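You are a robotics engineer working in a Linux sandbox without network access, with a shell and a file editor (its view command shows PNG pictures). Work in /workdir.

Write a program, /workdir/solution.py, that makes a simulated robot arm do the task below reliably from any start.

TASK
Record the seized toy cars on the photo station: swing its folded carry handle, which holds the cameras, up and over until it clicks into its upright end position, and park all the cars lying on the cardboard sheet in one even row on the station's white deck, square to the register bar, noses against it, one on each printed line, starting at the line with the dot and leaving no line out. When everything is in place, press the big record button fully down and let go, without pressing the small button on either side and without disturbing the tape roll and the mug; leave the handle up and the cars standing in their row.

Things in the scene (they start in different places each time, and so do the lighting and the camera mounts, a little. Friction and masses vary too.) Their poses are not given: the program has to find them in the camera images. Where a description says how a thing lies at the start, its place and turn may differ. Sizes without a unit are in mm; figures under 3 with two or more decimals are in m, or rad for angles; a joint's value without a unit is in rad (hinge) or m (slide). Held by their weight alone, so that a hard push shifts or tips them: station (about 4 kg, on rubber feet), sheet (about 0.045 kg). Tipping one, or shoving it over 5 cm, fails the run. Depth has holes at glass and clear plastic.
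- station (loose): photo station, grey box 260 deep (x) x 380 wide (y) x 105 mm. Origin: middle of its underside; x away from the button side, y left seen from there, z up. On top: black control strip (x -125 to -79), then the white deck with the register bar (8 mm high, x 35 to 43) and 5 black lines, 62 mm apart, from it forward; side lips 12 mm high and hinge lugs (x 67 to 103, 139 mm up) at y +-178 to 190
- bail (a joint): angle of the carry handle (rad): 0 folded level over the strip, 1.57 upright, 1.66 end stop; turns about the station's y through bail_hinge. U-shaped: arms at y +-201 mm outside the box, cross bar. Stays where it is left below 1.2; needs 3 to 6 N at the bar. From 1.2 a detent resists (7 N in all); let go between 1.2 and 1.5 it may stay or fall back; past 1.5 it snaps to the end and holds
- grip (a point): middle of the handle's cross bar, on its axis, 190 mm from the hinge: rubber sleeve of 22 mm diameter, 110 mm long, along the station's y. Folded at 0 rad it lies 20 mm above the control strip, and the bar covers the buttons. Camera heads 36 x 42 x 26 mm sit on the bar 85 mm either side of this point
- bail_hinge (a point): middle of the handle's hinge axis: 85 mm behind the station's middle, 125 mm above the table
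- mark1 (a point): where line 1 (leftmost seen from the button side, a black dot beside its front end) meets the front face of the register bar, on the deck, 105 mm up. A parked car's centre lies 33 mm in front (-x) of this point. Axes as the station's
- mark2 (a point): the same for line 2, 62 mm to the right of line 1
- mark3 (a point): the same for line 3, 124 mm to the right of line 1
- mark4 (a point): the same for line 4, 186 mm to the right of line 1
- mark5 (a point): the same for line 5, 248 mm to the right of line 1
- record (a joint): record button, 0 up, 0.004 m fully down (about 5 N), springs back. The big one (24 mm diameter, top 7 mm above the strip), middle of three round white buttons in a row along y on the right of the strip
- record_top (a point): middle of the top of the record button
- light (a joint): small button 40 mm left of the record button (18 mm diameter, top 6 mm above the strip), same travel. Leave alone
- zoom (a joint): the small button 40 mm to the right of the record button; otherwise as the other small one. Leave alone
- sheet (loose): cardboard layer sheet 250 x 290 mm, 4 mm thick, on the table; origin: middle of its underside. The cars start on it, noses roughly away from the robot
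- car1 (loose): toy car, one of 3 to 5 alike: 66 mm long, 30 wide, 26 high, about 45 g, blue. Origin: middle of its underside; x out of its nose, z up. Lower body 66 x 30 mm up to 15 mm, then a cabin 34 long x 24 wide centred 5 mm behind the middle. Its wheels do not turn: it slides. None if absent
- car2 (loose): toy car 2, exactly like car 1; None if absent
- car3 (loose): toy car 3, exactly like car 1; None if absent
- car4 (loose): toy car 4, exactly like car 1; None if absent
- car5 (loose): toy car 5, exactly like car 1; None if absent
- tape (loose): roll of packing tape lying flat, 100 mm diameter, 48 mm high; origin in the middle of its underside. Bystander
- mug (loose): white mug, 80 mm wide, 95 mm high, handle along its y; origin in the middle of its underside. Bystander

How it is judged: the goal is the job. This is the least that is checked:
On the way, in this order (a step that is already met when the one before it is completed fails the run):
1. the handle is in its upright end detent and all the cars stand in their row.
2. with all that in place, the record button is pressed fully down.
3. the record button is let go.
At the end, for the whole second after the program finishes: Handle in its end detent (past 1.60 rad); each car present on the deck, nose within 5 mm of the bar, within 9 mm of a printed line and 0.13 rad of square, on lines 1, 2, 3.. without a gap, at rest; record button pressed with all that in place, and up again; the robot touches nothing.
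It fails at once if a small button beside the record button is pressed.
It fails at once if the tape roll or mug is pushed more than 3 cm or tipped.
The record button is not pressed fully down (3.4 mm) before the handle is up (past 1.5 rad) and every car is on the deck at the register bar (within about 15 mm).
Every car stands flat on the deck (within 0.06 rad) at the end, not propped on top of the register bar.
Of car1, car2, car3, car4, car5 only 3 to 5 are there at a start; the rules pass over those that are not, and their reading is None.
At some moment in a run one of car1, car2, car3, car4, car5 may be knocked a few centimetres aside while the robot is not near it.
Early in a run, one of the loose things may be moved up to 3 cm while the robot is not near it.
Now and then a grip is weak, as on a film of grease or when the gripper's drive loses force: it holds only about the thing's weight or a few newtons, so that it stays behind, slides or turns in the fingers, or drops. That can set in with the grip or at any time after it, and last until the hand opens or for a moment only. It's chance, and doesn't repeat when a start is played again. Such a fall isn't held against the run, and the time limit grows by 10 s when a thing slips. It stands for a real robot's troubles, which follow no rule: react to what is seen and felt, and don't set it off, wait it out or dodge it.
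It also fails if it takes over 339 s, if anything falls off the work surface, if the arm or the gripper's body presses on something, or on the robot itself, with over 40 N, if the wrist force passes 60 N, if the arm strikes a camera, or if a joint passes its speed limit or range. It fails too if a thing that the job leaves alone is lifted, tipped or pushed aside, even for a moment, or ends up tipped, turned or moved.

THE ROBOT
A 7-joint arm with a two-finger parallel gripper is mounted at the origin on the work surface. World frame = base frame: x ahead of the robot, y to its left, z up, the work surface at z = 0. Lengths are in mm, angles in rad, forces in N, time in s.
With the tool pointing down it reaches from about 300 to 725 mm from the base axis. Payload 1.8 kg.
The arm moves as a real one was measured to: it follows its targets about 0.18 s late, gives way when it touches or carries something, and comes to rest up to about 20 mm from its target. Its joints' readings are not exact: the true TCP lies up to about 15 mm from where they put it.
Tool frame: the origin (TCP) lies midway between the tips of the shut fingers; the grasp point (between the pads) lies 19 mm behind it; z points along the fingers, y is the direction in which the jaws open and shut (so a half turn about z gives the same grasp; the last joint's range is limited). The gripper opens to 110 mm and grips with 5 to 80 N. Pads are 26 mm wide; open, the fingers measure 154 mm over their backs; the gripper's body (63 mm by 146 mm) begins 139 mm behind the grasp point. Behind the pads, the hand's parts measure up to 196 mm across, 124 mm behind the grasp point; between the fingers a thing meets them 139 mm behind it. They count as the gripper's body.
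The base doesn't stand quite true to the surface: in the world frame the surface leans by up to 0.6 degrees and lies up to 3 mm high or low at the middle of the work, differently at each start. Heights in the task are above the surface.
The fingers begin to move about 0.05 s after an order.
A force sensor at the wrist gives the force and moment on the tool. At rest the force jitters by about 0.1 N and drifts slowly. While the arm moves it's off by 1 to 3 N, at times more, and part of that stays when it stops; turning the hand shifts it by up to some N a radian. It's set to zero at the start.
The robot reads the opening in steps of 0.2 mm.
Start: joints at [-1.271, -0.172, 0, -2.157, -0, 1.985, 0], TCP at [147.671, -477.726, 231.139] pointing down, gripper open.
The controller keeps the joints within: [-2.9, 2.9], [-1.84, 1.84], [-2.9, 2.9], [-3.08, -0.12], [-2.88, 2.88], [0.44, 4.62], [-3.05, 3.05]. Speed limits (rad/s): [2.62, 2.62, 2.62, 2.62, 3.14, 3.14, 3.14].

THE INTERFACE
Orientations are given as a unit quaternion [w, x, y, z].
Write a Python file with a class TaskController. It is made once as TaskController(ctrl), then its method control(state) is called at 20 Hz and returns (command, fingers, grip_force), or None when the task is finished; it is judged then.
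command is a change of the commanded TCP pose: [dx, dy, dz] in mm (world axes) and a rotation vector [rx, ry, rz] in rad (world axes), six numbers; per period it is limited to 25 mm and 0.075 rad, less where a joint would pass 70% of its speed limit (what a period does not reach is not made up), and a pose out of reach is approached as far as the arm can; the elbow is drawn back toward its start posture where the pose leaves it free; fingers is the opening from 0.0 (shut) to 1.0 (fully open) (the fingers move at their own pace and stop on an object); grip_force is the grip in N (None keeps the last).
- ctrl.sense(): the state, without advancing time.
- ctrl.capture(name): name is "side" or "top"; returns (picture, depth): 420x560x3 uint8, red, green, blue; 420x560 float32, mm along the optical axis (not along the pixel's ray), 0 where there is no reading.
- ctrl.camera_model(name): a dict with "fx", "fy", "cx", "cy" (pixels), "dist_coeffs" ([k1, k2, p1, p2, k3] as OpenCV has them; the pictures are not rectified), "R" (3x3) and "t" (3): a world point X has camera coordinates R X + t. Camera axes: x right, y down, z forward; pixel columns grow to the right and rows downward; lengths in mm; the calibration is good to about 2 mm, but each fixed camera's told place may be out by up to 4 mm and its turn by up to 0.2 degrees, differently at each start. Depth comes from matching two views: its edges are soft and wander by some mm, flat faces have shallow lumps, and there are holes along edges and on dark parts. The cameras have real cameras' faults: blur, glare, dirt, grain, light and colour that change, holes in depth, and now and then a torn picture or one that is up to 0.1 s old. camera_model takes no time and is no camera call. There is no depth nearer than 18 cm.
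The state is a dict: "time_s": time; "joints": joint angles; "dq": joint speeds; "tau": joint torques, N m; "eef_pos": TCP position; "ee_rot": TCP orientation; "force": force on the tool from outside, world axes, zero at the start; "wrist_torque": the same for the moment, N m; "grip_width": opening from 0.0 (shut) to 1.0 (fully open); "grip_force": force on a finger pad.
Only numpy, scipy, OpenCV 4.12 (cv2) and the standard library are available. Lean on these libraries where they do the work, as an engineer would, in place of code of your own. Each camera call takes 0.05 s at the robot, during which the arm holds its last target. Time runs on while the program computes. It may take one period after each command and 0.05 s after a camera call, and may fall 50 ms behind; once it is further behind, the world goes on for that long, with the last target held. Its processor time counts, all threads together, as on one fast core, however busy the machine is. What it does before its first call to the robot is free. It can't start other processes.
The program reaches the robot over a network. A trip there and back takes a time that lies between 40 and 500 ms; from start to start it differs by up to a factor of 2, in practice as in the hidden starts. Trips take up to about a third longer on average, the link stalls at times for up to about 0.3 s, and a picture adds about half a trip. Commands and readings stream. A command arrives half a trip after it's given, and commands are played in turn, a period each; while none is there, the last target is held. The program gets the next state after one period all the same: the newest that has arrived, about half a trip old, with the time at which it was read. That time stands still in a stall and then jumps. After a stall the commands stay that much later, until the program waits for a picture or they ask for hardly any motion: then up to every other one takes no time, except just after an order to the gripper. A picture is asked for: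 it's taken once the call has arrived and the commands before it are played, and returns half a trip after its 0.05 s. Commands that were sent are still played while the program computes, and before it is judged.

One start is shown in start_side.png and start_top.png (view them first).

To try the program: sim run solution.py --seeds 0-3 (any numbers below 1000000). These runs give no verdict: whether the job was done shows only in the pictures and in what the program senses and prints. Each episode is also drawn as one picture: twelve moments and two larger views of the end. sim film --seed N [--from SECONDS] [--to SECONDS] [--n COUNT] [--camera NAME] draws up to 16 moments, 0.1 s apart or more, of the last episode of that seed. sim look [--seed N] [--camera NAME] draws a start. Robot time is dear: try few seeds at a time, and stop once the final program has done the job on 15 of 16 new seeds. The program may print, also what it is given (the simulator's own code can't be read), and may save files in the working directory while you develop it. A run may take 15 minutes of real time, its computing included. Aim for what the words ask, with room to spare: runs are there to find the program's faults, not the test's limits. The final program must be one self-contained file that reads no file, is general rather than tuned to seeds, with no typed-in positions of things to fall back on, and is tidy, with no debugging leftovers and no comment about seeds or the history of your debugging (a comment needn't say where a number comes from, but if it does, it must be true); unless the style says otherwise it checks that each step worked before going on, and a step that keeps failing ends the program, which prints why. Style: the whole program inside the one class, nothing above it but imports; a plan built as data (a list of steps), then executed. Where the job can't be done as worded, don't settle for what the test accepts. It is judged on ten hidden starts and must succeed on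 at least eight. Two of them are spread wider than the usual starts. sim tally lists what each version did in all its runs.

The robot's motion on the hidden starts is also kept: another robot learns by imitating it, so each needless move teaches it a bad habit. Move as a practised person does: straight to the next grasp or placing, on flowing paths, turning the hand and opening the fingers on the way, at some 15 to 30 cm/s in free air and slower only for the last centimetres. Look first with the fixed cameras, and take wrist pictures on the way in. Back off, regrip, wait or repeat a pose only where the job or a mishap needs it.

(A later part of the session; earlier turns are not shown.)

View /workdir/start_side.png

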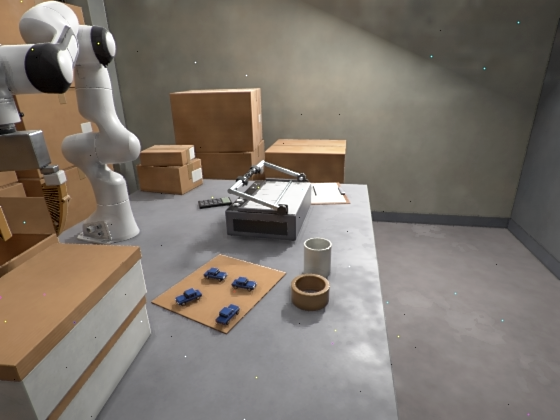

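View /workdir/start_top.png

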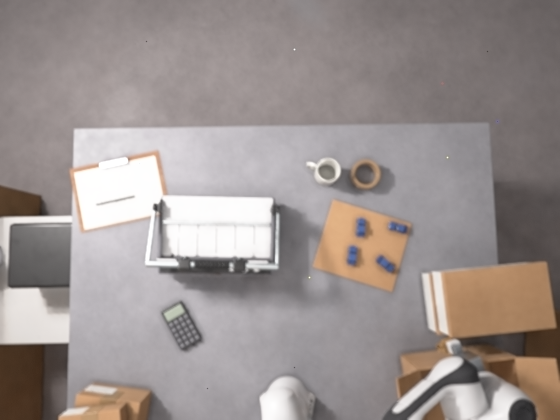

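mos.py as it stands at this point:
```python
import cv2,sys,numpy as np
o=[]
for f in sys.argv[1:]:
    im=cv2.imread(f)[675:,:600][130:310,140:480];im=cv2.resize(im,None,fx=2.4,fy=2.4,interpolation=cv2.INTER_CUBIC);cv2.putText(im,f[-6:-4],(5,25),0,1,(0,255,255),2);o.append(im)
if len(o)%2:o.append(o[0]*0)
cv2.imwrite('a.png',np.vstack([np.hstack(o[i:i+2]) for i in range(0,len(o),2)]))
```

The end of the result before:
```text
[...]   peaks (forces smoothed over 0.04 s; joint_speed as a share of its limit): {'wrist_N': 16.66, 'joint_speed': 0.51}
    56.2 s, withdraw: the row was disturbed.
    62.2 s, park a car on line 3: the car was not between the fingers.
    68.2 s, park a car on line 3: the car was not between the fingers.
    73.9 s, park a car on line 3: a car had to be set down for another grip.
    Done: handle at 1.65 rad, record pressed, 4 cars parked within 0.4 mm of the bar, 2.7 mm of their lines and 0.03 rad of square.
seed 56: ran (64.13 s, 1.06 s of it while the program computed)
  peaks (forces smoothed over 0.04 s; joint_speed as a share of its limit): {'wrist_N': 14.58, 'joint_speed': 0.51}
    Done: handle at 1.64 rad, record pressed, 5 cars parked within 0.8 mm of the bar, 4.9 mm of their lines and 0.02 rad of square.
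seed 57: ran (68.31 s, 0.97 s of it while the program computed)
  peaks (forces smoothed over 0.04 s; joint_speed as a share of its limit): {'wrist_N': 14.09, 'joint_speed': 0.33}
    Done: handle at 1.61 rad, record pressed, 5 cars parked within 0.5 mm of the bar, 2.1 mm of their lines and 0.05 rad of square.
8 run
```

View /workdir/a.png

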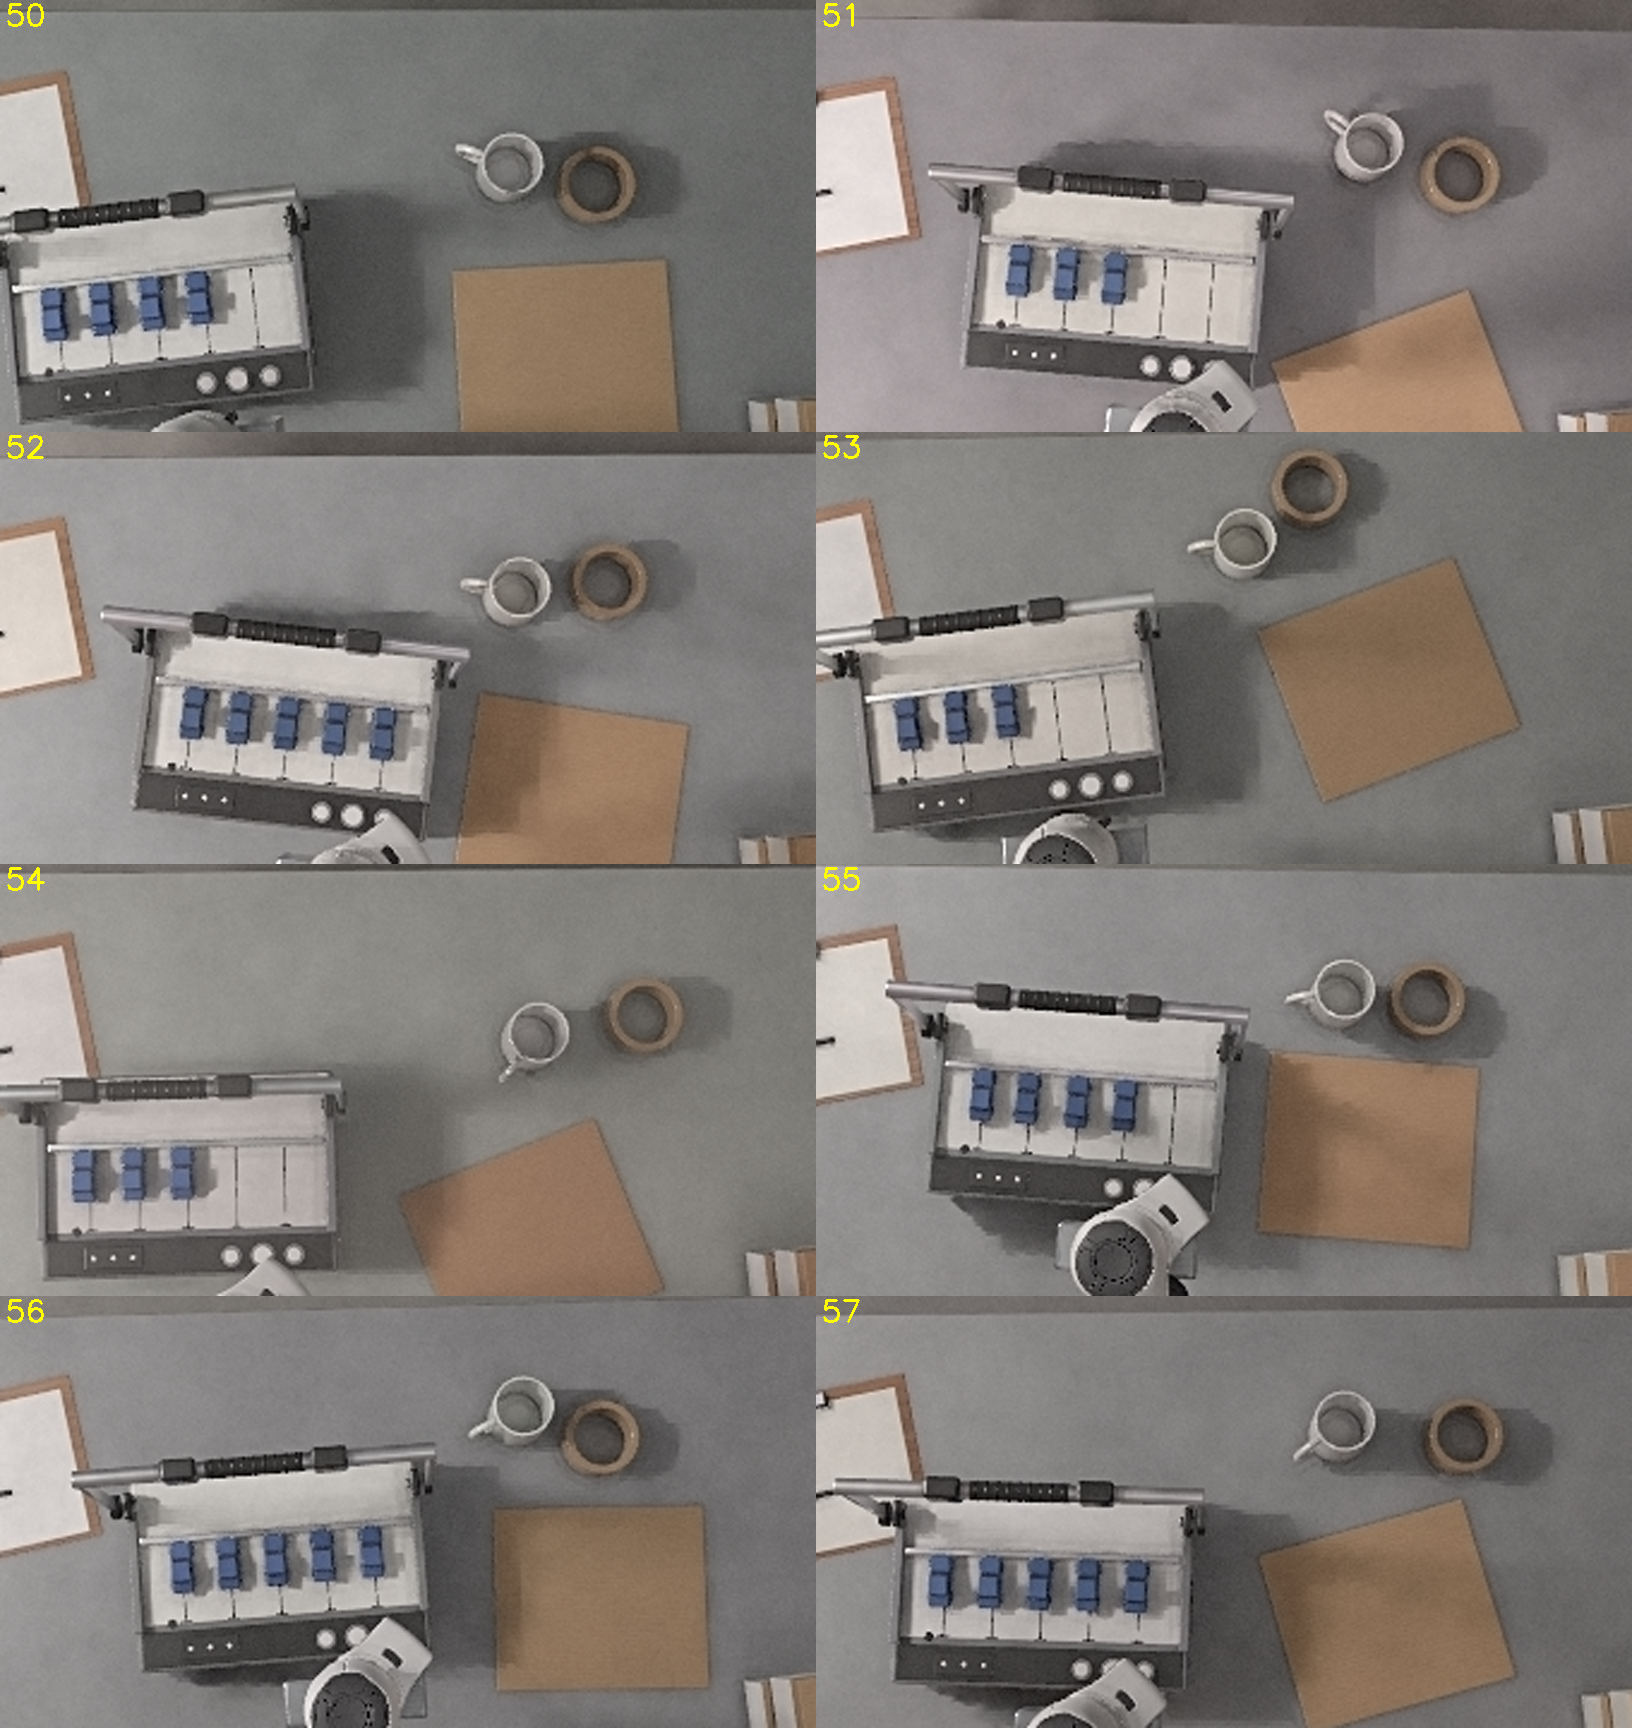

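```bash
cd /workdir && sim film --seed 55 --from 52.5 --to 56.3 --n 12 --camera top; cp $(ls -t pics/part_*_55.png | head -1) b.png; sim run solution.py --seeds 58-65 | grep -v 'printed:' | tee last.txt | grep -v drawn; python3 mos.py $(grep -o '/workdir/pics/.*png' last.txt); sim tally | tail -3
```

View /workdir/b.png

View /workdir/a.png

```text
picture: /workdir/pics/part_2_55.png
seed 58: ran (63.15 s, 1.18 s of it while the program computed)
  peaks (forces smoothed over 0.04 s; joint_speed as a share of its limit): {'wrist_N': 15.46, 'joint_speed': 0.34}
    Done: handle at 1.62 rad, record pressed, 5 cars parked within 0.9 mm of the bar, 2.6 mm of their lines and 0.03 rad of square.
seed 59: ran (70.38 s, 1.02 s of it while the program computed)
  peaks (forces smoothed over 0.04 s; joint_speed as a share of its limit): {'wrist_N': 14.72, 'joint_speed': 0.36}
    Done: handle at 1.61 rad, record pressed, 5 cars parked within 1.9 mm of the bar, 4.2 mm of their lines and 0.05 rad of square.
seed 60: ran (51.43 s, 0.6 s of it while the program computed)
  peaks (forces smoothed over 0.04 s; joint_speed as a share of its limit): {'wrist_N': 15.28, 'joint_speed': 0.46}
    Done: handle at 1.63 rad, record pressed, 3 cars parked within 0.5 mm of the bar, 1.8 mm of their lines and 0.00 rad of square.
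seed 61: ran (74.06 s, 1.13 s of it while the program computed)
  peaks (forces smoothed over 0.04 s; joint_speed as a share of its limit): {'wrist_N': 14.77, 'joint_speed': 0.52}
    44.0 s: the grip gave way; gripping again.
    Done: handle at 1.61 rad, record pressed, 5 cars parked within 1.5 mm of the bar, 1.9 mm of their lines and 0.02 rad of square.
seed 62: ran (64.67 s, 1.01 s of it while the program computed)
  peaks (forces smoothed over 0.04 s; joint_speed as a share of its limit): {'wrist_N': 14.19, 'joint_speed': 0.52}
    Done: handle at 1.63 rad, record pressed, 5 cars parked within 1.5 mm of the bar, 1.7 mm of their lines and 0.02 rad of square.
seed 63: ran (76.69 s, 1.27 s of it while the program computed)
  peaks (forces smoothed over 0.04 s; joint_speed as a share of its limit): {'wrist_N': 14.14, 'joint_speed': 0.46}
    Done: handle at 1.62 rad, record pressed, 5 cars parked within 2.3 mm of the bar, 2.0 mm of their lines and 0.03 rad of square.
seed 64: ran (62.7 s, 0.97 s of it while the program computed)
  peaks (forces smoothed over 0.04 s; joint_speed as a share of its limit): {'wrist_N': 14.19, 'joint_speed': 0.52}
    Done: handle at 1.63 rad, record pressed, 5 cars parked within 0.6 mm of the bar, 1.9 mm of their lines and 0.03 rad of square.
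seed 65: ran (54.74 s, 0.88 s of it while the program computed)
  peaks (forces smoothed over 0.04 s; joint_speed as a share of its limit): {'wrist_N': 14.9, 'joint_speed': 0.37}
    42.1 s: the grip gave way; gripping again.
    Done: handle at 1.61 rad, record pressed, 4 cars parked within 2.1 mm of the bar, 1.4 mm of their lines and 0.05 rad of square.
8 run
version 16, dev.py: 3 runs, on seeds 39,44-45; peak wrist force 15 N, highest fall 0 mm, largest shift of a thing to be left alone 0 mm
version 17, dev.py: 4 runs, on seeds 13,39,44-45; peak wrist force 16 N, highest fall 0 mm, largest shift of a thing to be left alone 0 mm
version 18, solution.py as it stands: 16 runs, on seeds 50-65; peak wrist force 17 N, highest fall 0 mm, largest shift of a thing to be left alone 6 mm
```

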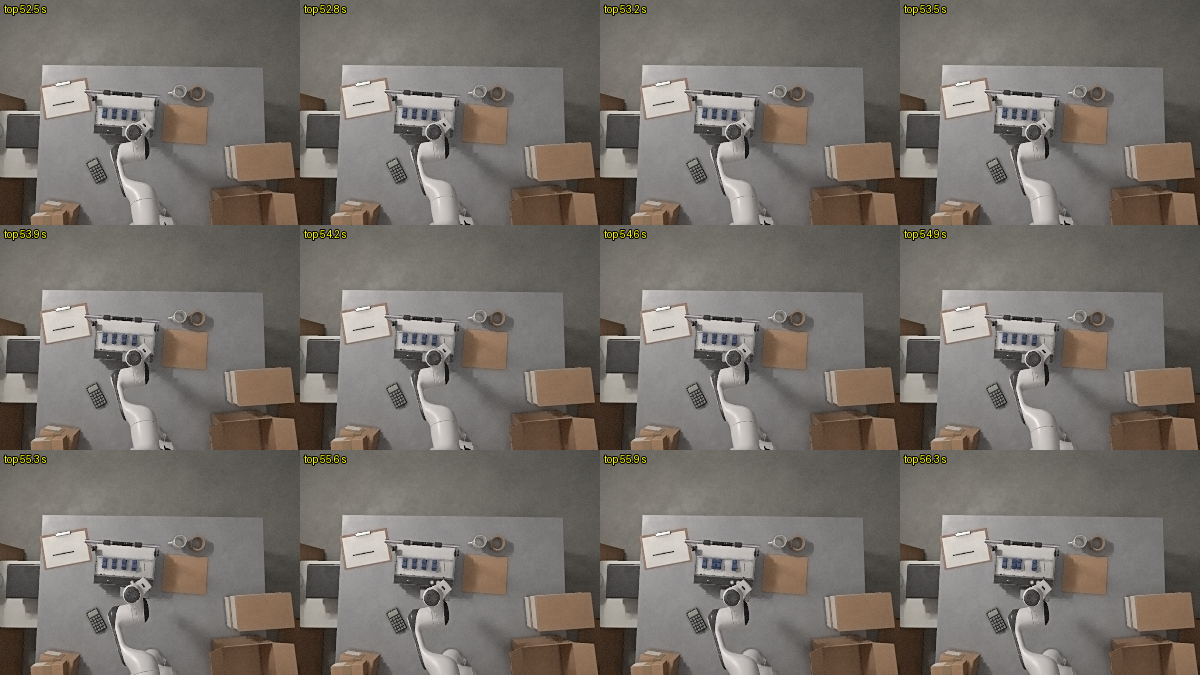

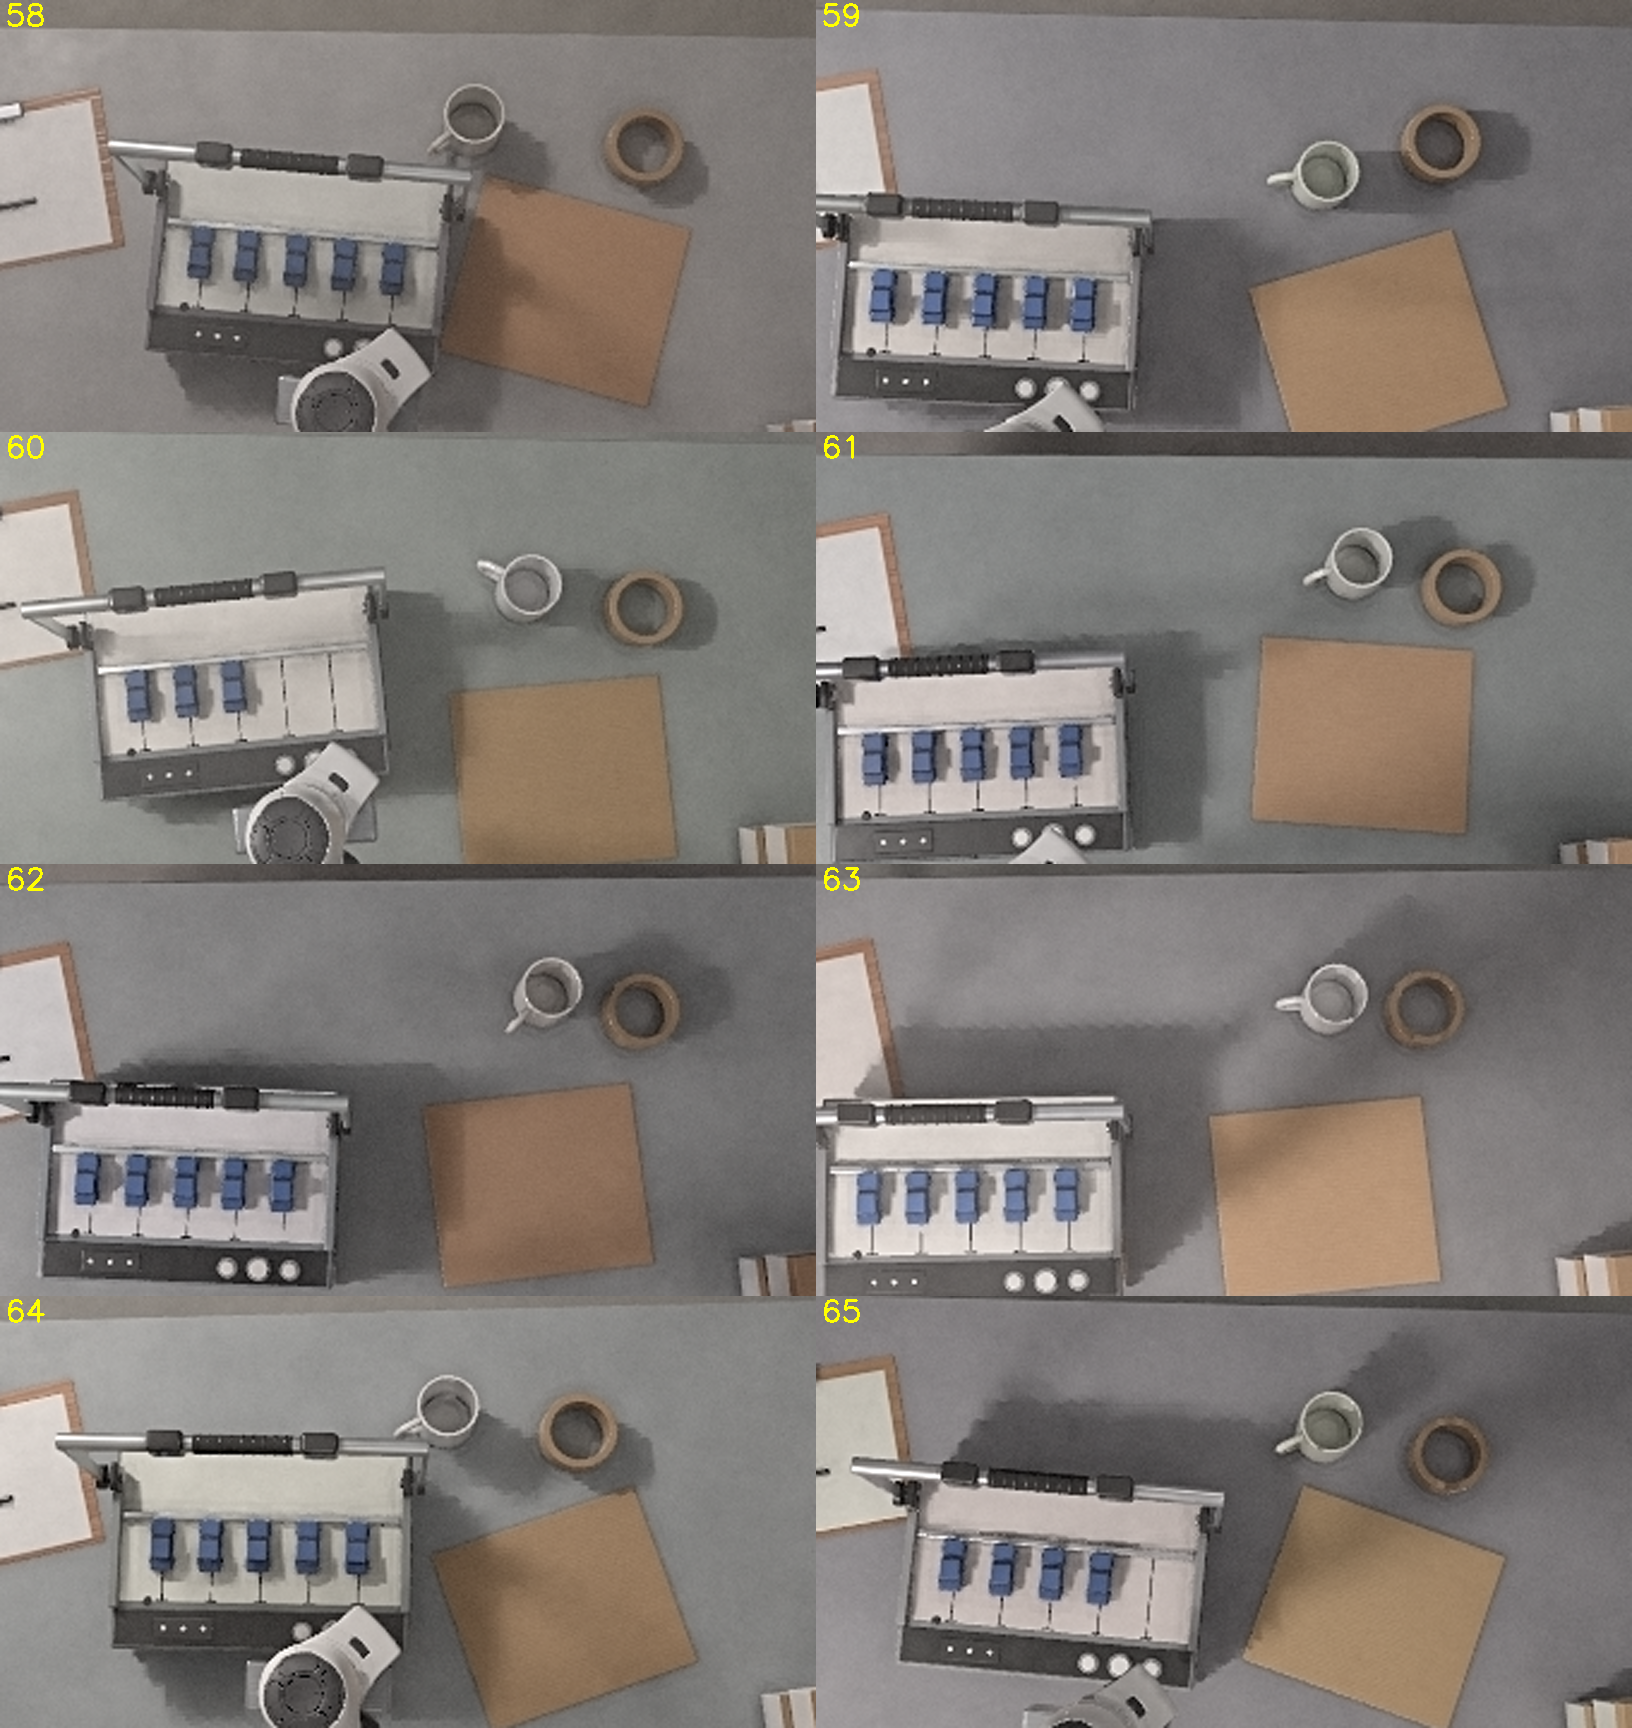

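```bash
cd /workdir && for s in $(seq 50 65); do sim look --seed $s --camera top; done > looks.txt; head -3 looks.txt; python3 - <<'E'
import cv2,glob,re
f=re.findall(r'/workdir/\S+png',open('/workdir/looks.txt').read());print(len(f),cv2.imread(f[0]).shape,cv2.imread(glob.glob('/workdir/pics/film_*_50.png')[0]).shape)
E
```

```text
picture: /workdir/pics/look_1.png
picture: /workdir/pics/look_2.png
picture: /workdir/pics/look_3.png
16 (420, 560, 3) (1125, 1200, 3)
```

```bash
cd /workdir && cat > df.py <<'E'
import cv2,glob,re,numpy as np
f=re.findall(r'/workdir/\S+png',open('looks.txt').read());o=[]
for s,p in zip(range(50,66),f):
    a=cv2.resize(cv2.imread(p),(600,450),interpolation=cv2.INTER_CUBIC);b=cv2.imread(glob.glob(f'pics/film_*_{s}.png')[0])[675:,:600]
    g=lambda x:(lambda y:np.clip(128+3*(cv2.GaussianBlur(y,(0,0),1)-cv2.GaussianBlur(y,(0,0),5)),0,255))(x[...,2].astype(np.float32))
    im=np.dstack([g(a),g(a),g(b)])[130:330,150:470].astype(np.uint8);im=cv2.resize(im,None,fx=1.5,fy=1.5,interpolation=cv2.INTER_CUBIC);cv2.putText(im,str(s),(5,25),0,1,(0,255,255),2);o.append(im)
cv2.imwrite('a.png',np.vstack([np.hstack(o[i:i+4]) for i in range(0,16,4)]))
E
python3 df.py
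```

View /workdir/a.png

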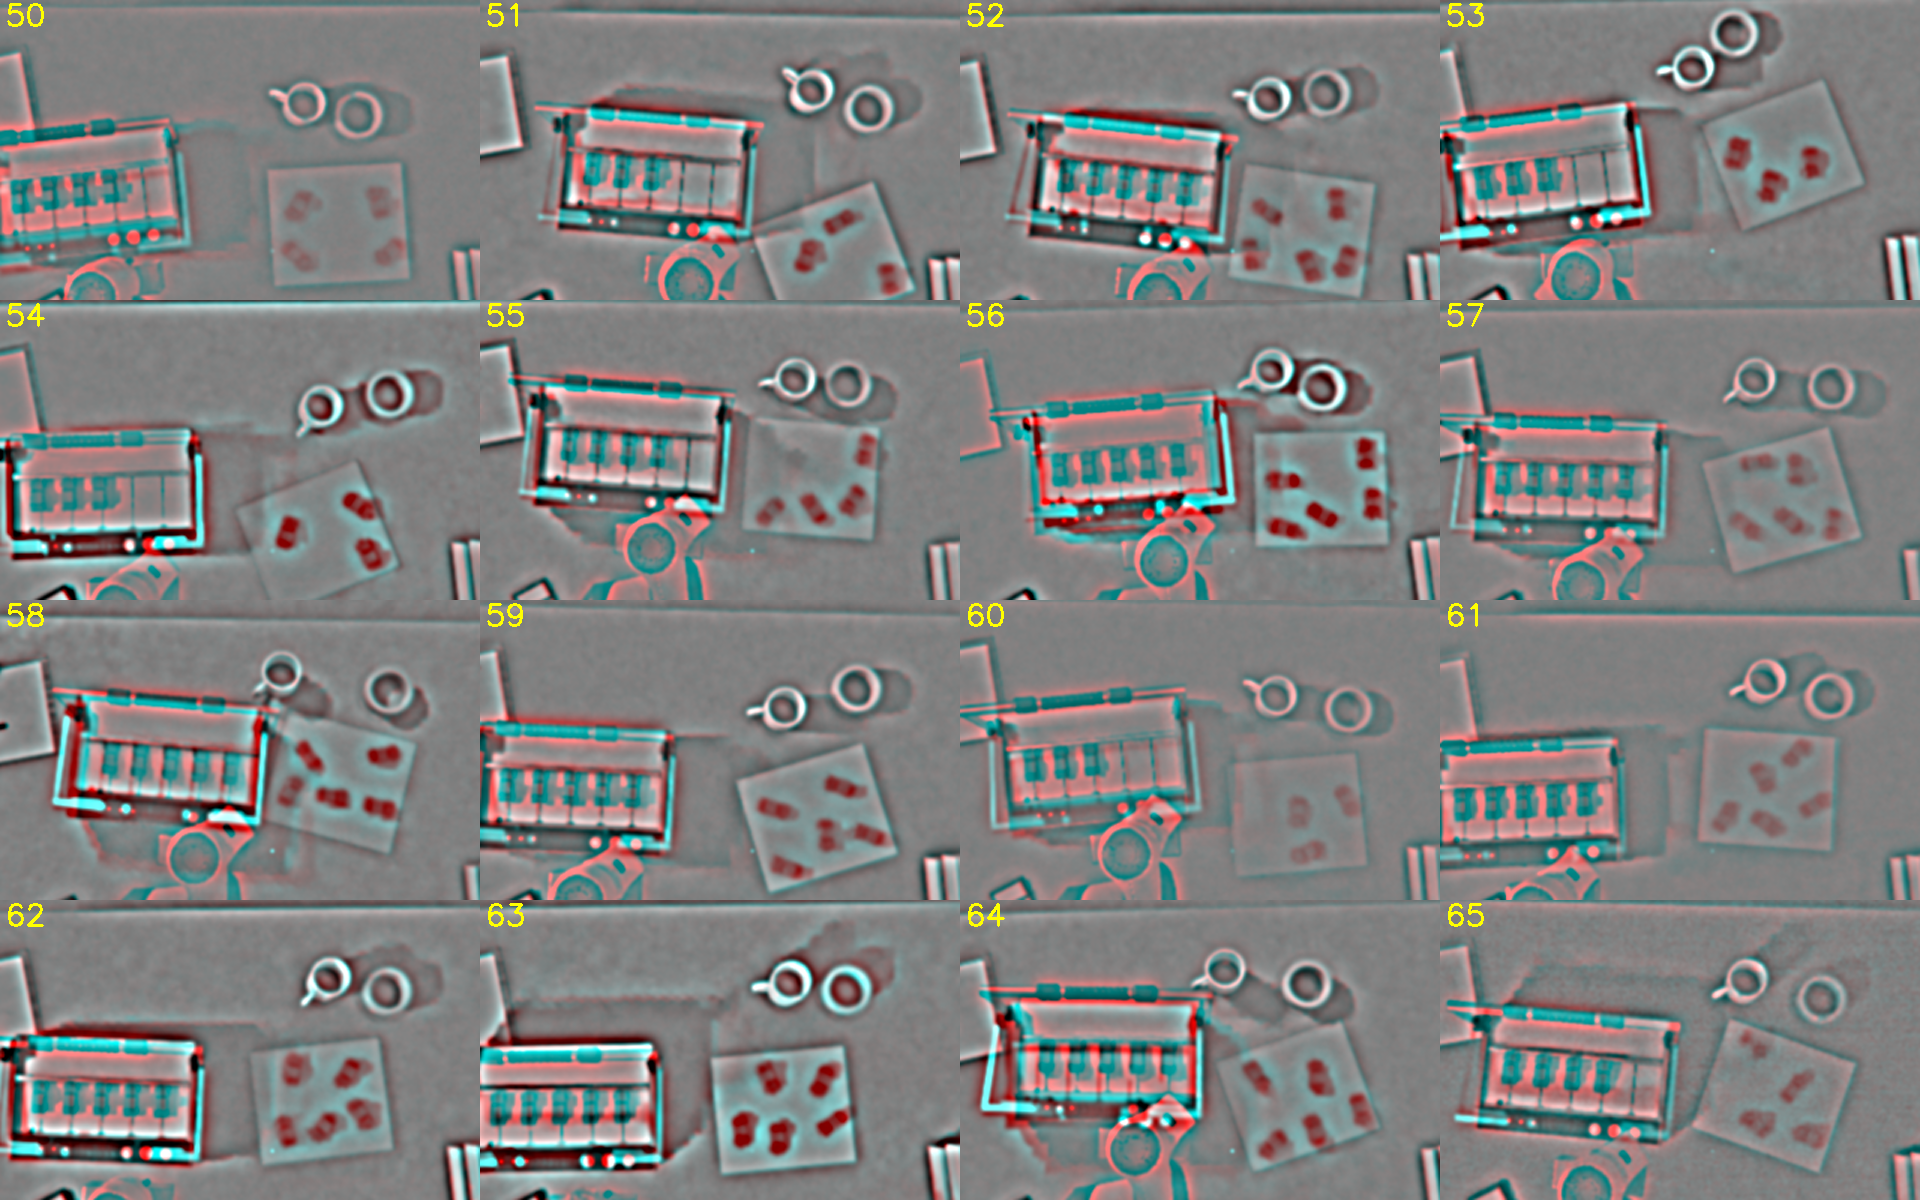

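```bash
cd /workdir && cat > df2.py <<'E'
import cv2,glob,re,numpy as np
f=re.findall(r'/workdir/\S+png',open('looks.txt').read());np.set_printoptions(precision=1,suppress=True)
for s,p in zip(range(50,66),f):
    a=cv2.resize(cv2.imread(p),(600,450),interpolation=cv2.INTER_CUBIC).astype(np.float32);b=cv2.imread(glob.glob(f'pics/film_*_{s}.png')[0])[675:,:600].astype(np.float32)
    t=lambda x:cv2.GaussianBlur((x[...,2]-x[...,0])/(x.sum(2)+20),(0,0),1.5)
    g=lambda x:(lambda y:cv2.GaussianBlur(y,(0,0),1.5)-cv2.GaussianBlur(y,(0,0),6))(np.log(x.mean(2)+10))
    m=(t(b)>.1).astype(np.uint8);m[:135]=0;m[:,:295]=0;m[:,458:]=0;m[335:]=0
    n,L,st,c=cv2.connectedComponentsWithStats(m);k=np.argsort(-st[1:,4])+1;out=[]
    def sh(A,B,M):
        W=np.eye(2,3,dtype=np.float32)
        try: W=cv2.findTransformECC(A,B,W,cv2.MOTION_TRANSLATION,(3,60,1e-5),M.astype(np.uint8),1)[1]
        except Exception: return np.array([99.,99])
        return W[:,2]*3.1
    S=(L==k[0]).astype(np.uint8);ring=cv2.dilate(S,np.ones((13,13)))-cv2.erode(S,np.ones((7,7)))
    ring[cv2.dilate((t(a)<np.median(t(a))-.05).astype(np.uint8),np.ones((9,9)))>0]=0
    x,y,w,h,_=st[k[1]];T=np.zeros_like(S);T[y-4:y+h+4,x-4:x+w+4]=1
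    cs=cv2.HoughCircles(cv2.GaussianBlur(b.mean(2).astype(np.uint8),(0,0),1)[135:215,295:x+5],cv2.HOUGH_GRADIENT,1,40,param1=60,param2=12,minRadius=10,maxRadius=15)
    U=np.zeros_like(S)
    if cs is not None: cv2.circle(U,(int(cs[0,0,0])+295,int(cs[0,0,1])+135),17,1,-1)
    print(s,'sheet',sh(t(a),t(b),ring),'tape',sh(t(a),t(b),T),'mug',sh(g(a),g(b),U))
E
python3 df2.py
```

```text
50 sheet [-1.3 -1.6] tape [-3.7  0.8] mug [-2.3 -0.3]
51 sheet [-1.7 -1.6] tape [-3.6  1.3] mug [-1.8  0.3]
52 sheet [-1.9 -1.4] tape [-3.4  1.6] mug [-0.6  0.3]
53 sheet [-1.8 -0.3] tape [-0.7  3.8] mug [-0.4  0.3]
54 sheet [-1.2 -1.5] tape [-2.9  0.6] mug [-0.9 -1. ]
55 sheet [-2.2 -0.8] tape [-3.5  2.1] mug [-1.2  0.1]
56 sheet [-1.4 -1. ] tape [-2.5  2.7] mug [-1.2 -1.5]
57 sheet [-1.8 -1.7] tape [-3.9  1.7] mug [-1.1 -0. ]
58 sheet [-1.3 -0.8] tape [-3.2  2.4] mug [-0.7 -2. ]
59 sheet [-1.6 -1.5] tape [-4.1  2.5] mug [-1.4  0.1]
60 sheet [-1.5 -1.2] tape [-3.1  0.3] mug [-3.   0.3]
61 sheet [-6.6  1.6] tape [-3.3  2.3] mug [-1.6  0.1]
62 sheet [-1.6 -1.6] tape [-4.2  1.6] mug [-1.5 -0.2]
63 sheet [-1.7 -1.2] tape [-2.1  0.4] mug [0.1 0.9]
64 sheet [-1.9 -0.7] tape [-3.4  2.8] mug [-0.4 -1.5]
65 sheet [-1.4 -1.4] tape [-2.6  0.2] mug [-0.8  1.9]
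```

```bash
cd /workdir && python3 - <<'E'
import ast,re
s=open('solution.py').read();t=ast.parse(s)
print([type(n).__name__ for n in t.body],len(s.splitlines()))
names=[a.asname or a.name for n in t.body if isinstance(n,(ast.Import,ast.ImportFrom)) for a in n.names]
c=t.body[-1];names+=[n.name for n in c.body if isinstance(n,ast.FunctionDef)]+[x.id for n in c.body if isinstance(n,ast.Assign) for x in ast.walk(n.targets[0]) if isinstance(x,ast.Name)]
print('unused',[n for n in names if len(re.findall(r'\b'+n+r'\b',s))<2]);print(re.findall(r'(?i).*(?:seed|debug|open\(|todo).*',s))
E
sim tally | tail -10 | cut -c1-170
```

```text
['Import', 'ImportFrom', 'ImportFrom', 'ImportFrom', 'Import', 'Import', 'ImportFrom', 'ImportFrom', 'ImportFrom', 'ImportFrom', 'ClassDef'] 1220
unused ['__init__', 'control']
[]
version 9, dev.py: 8 runs, on seeds 4-11; peak wrist force 17 N, highest fall 4 mm, largest shift of a thing to be left alone 0 mm
version 10, dev.py: 6 runs, on seeds 8-9,11-14; peak wrist force 15 N, highest fall 0 mm, largest shift of a thing to be left alone 0 mm
version 11, dev.py: 6 runs, on seeds 15-20; peak wrist force 15 N, highest fall 0 mm, largest shift of a thing to be left alone 0 mm
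version 12, solution.py: 8 runs, on seeds 21-28; peak wrist force 19 N, highest fall 1 mm, largest shift of a thing to be left alone 37 mm
version 13, dev.py: 2 runs, on seeds 22,24; peak wrist force 15 N, highest fall 3 mm, largest shift of a thing to be left alone 13 mm
version 14, dev.py: 3 runs, on seeds 20,22,24; peak wrist force 15 N, highest fall 0 mm, largest shift of a thing to be left alone 1 mm
version 15, solution.py: 16 runs, on seeds 30-45; peak wrist force 18 N, highest fall 0 mm, largest shift of a thing to be left alone 0 mm
version 16, dev.py: 3 runs, on seeds 39,44-45; peak wrist force 15 N, highest fall 0 mm, largest shift of a thing to be left alone 0 mm
version 17, dev.py: 4 runs, on seeds 13,39,44-45; peak wrist force 16 N, highest fall 0 mm, largest shift of a thing to be left alone 0 mm
version 18, solution.py as it stands: 16 runs, on seeds 50-65; peak wrist force 17 N, highest fall 0 mm, largest shift of a thing to be left alone 6 mm
```

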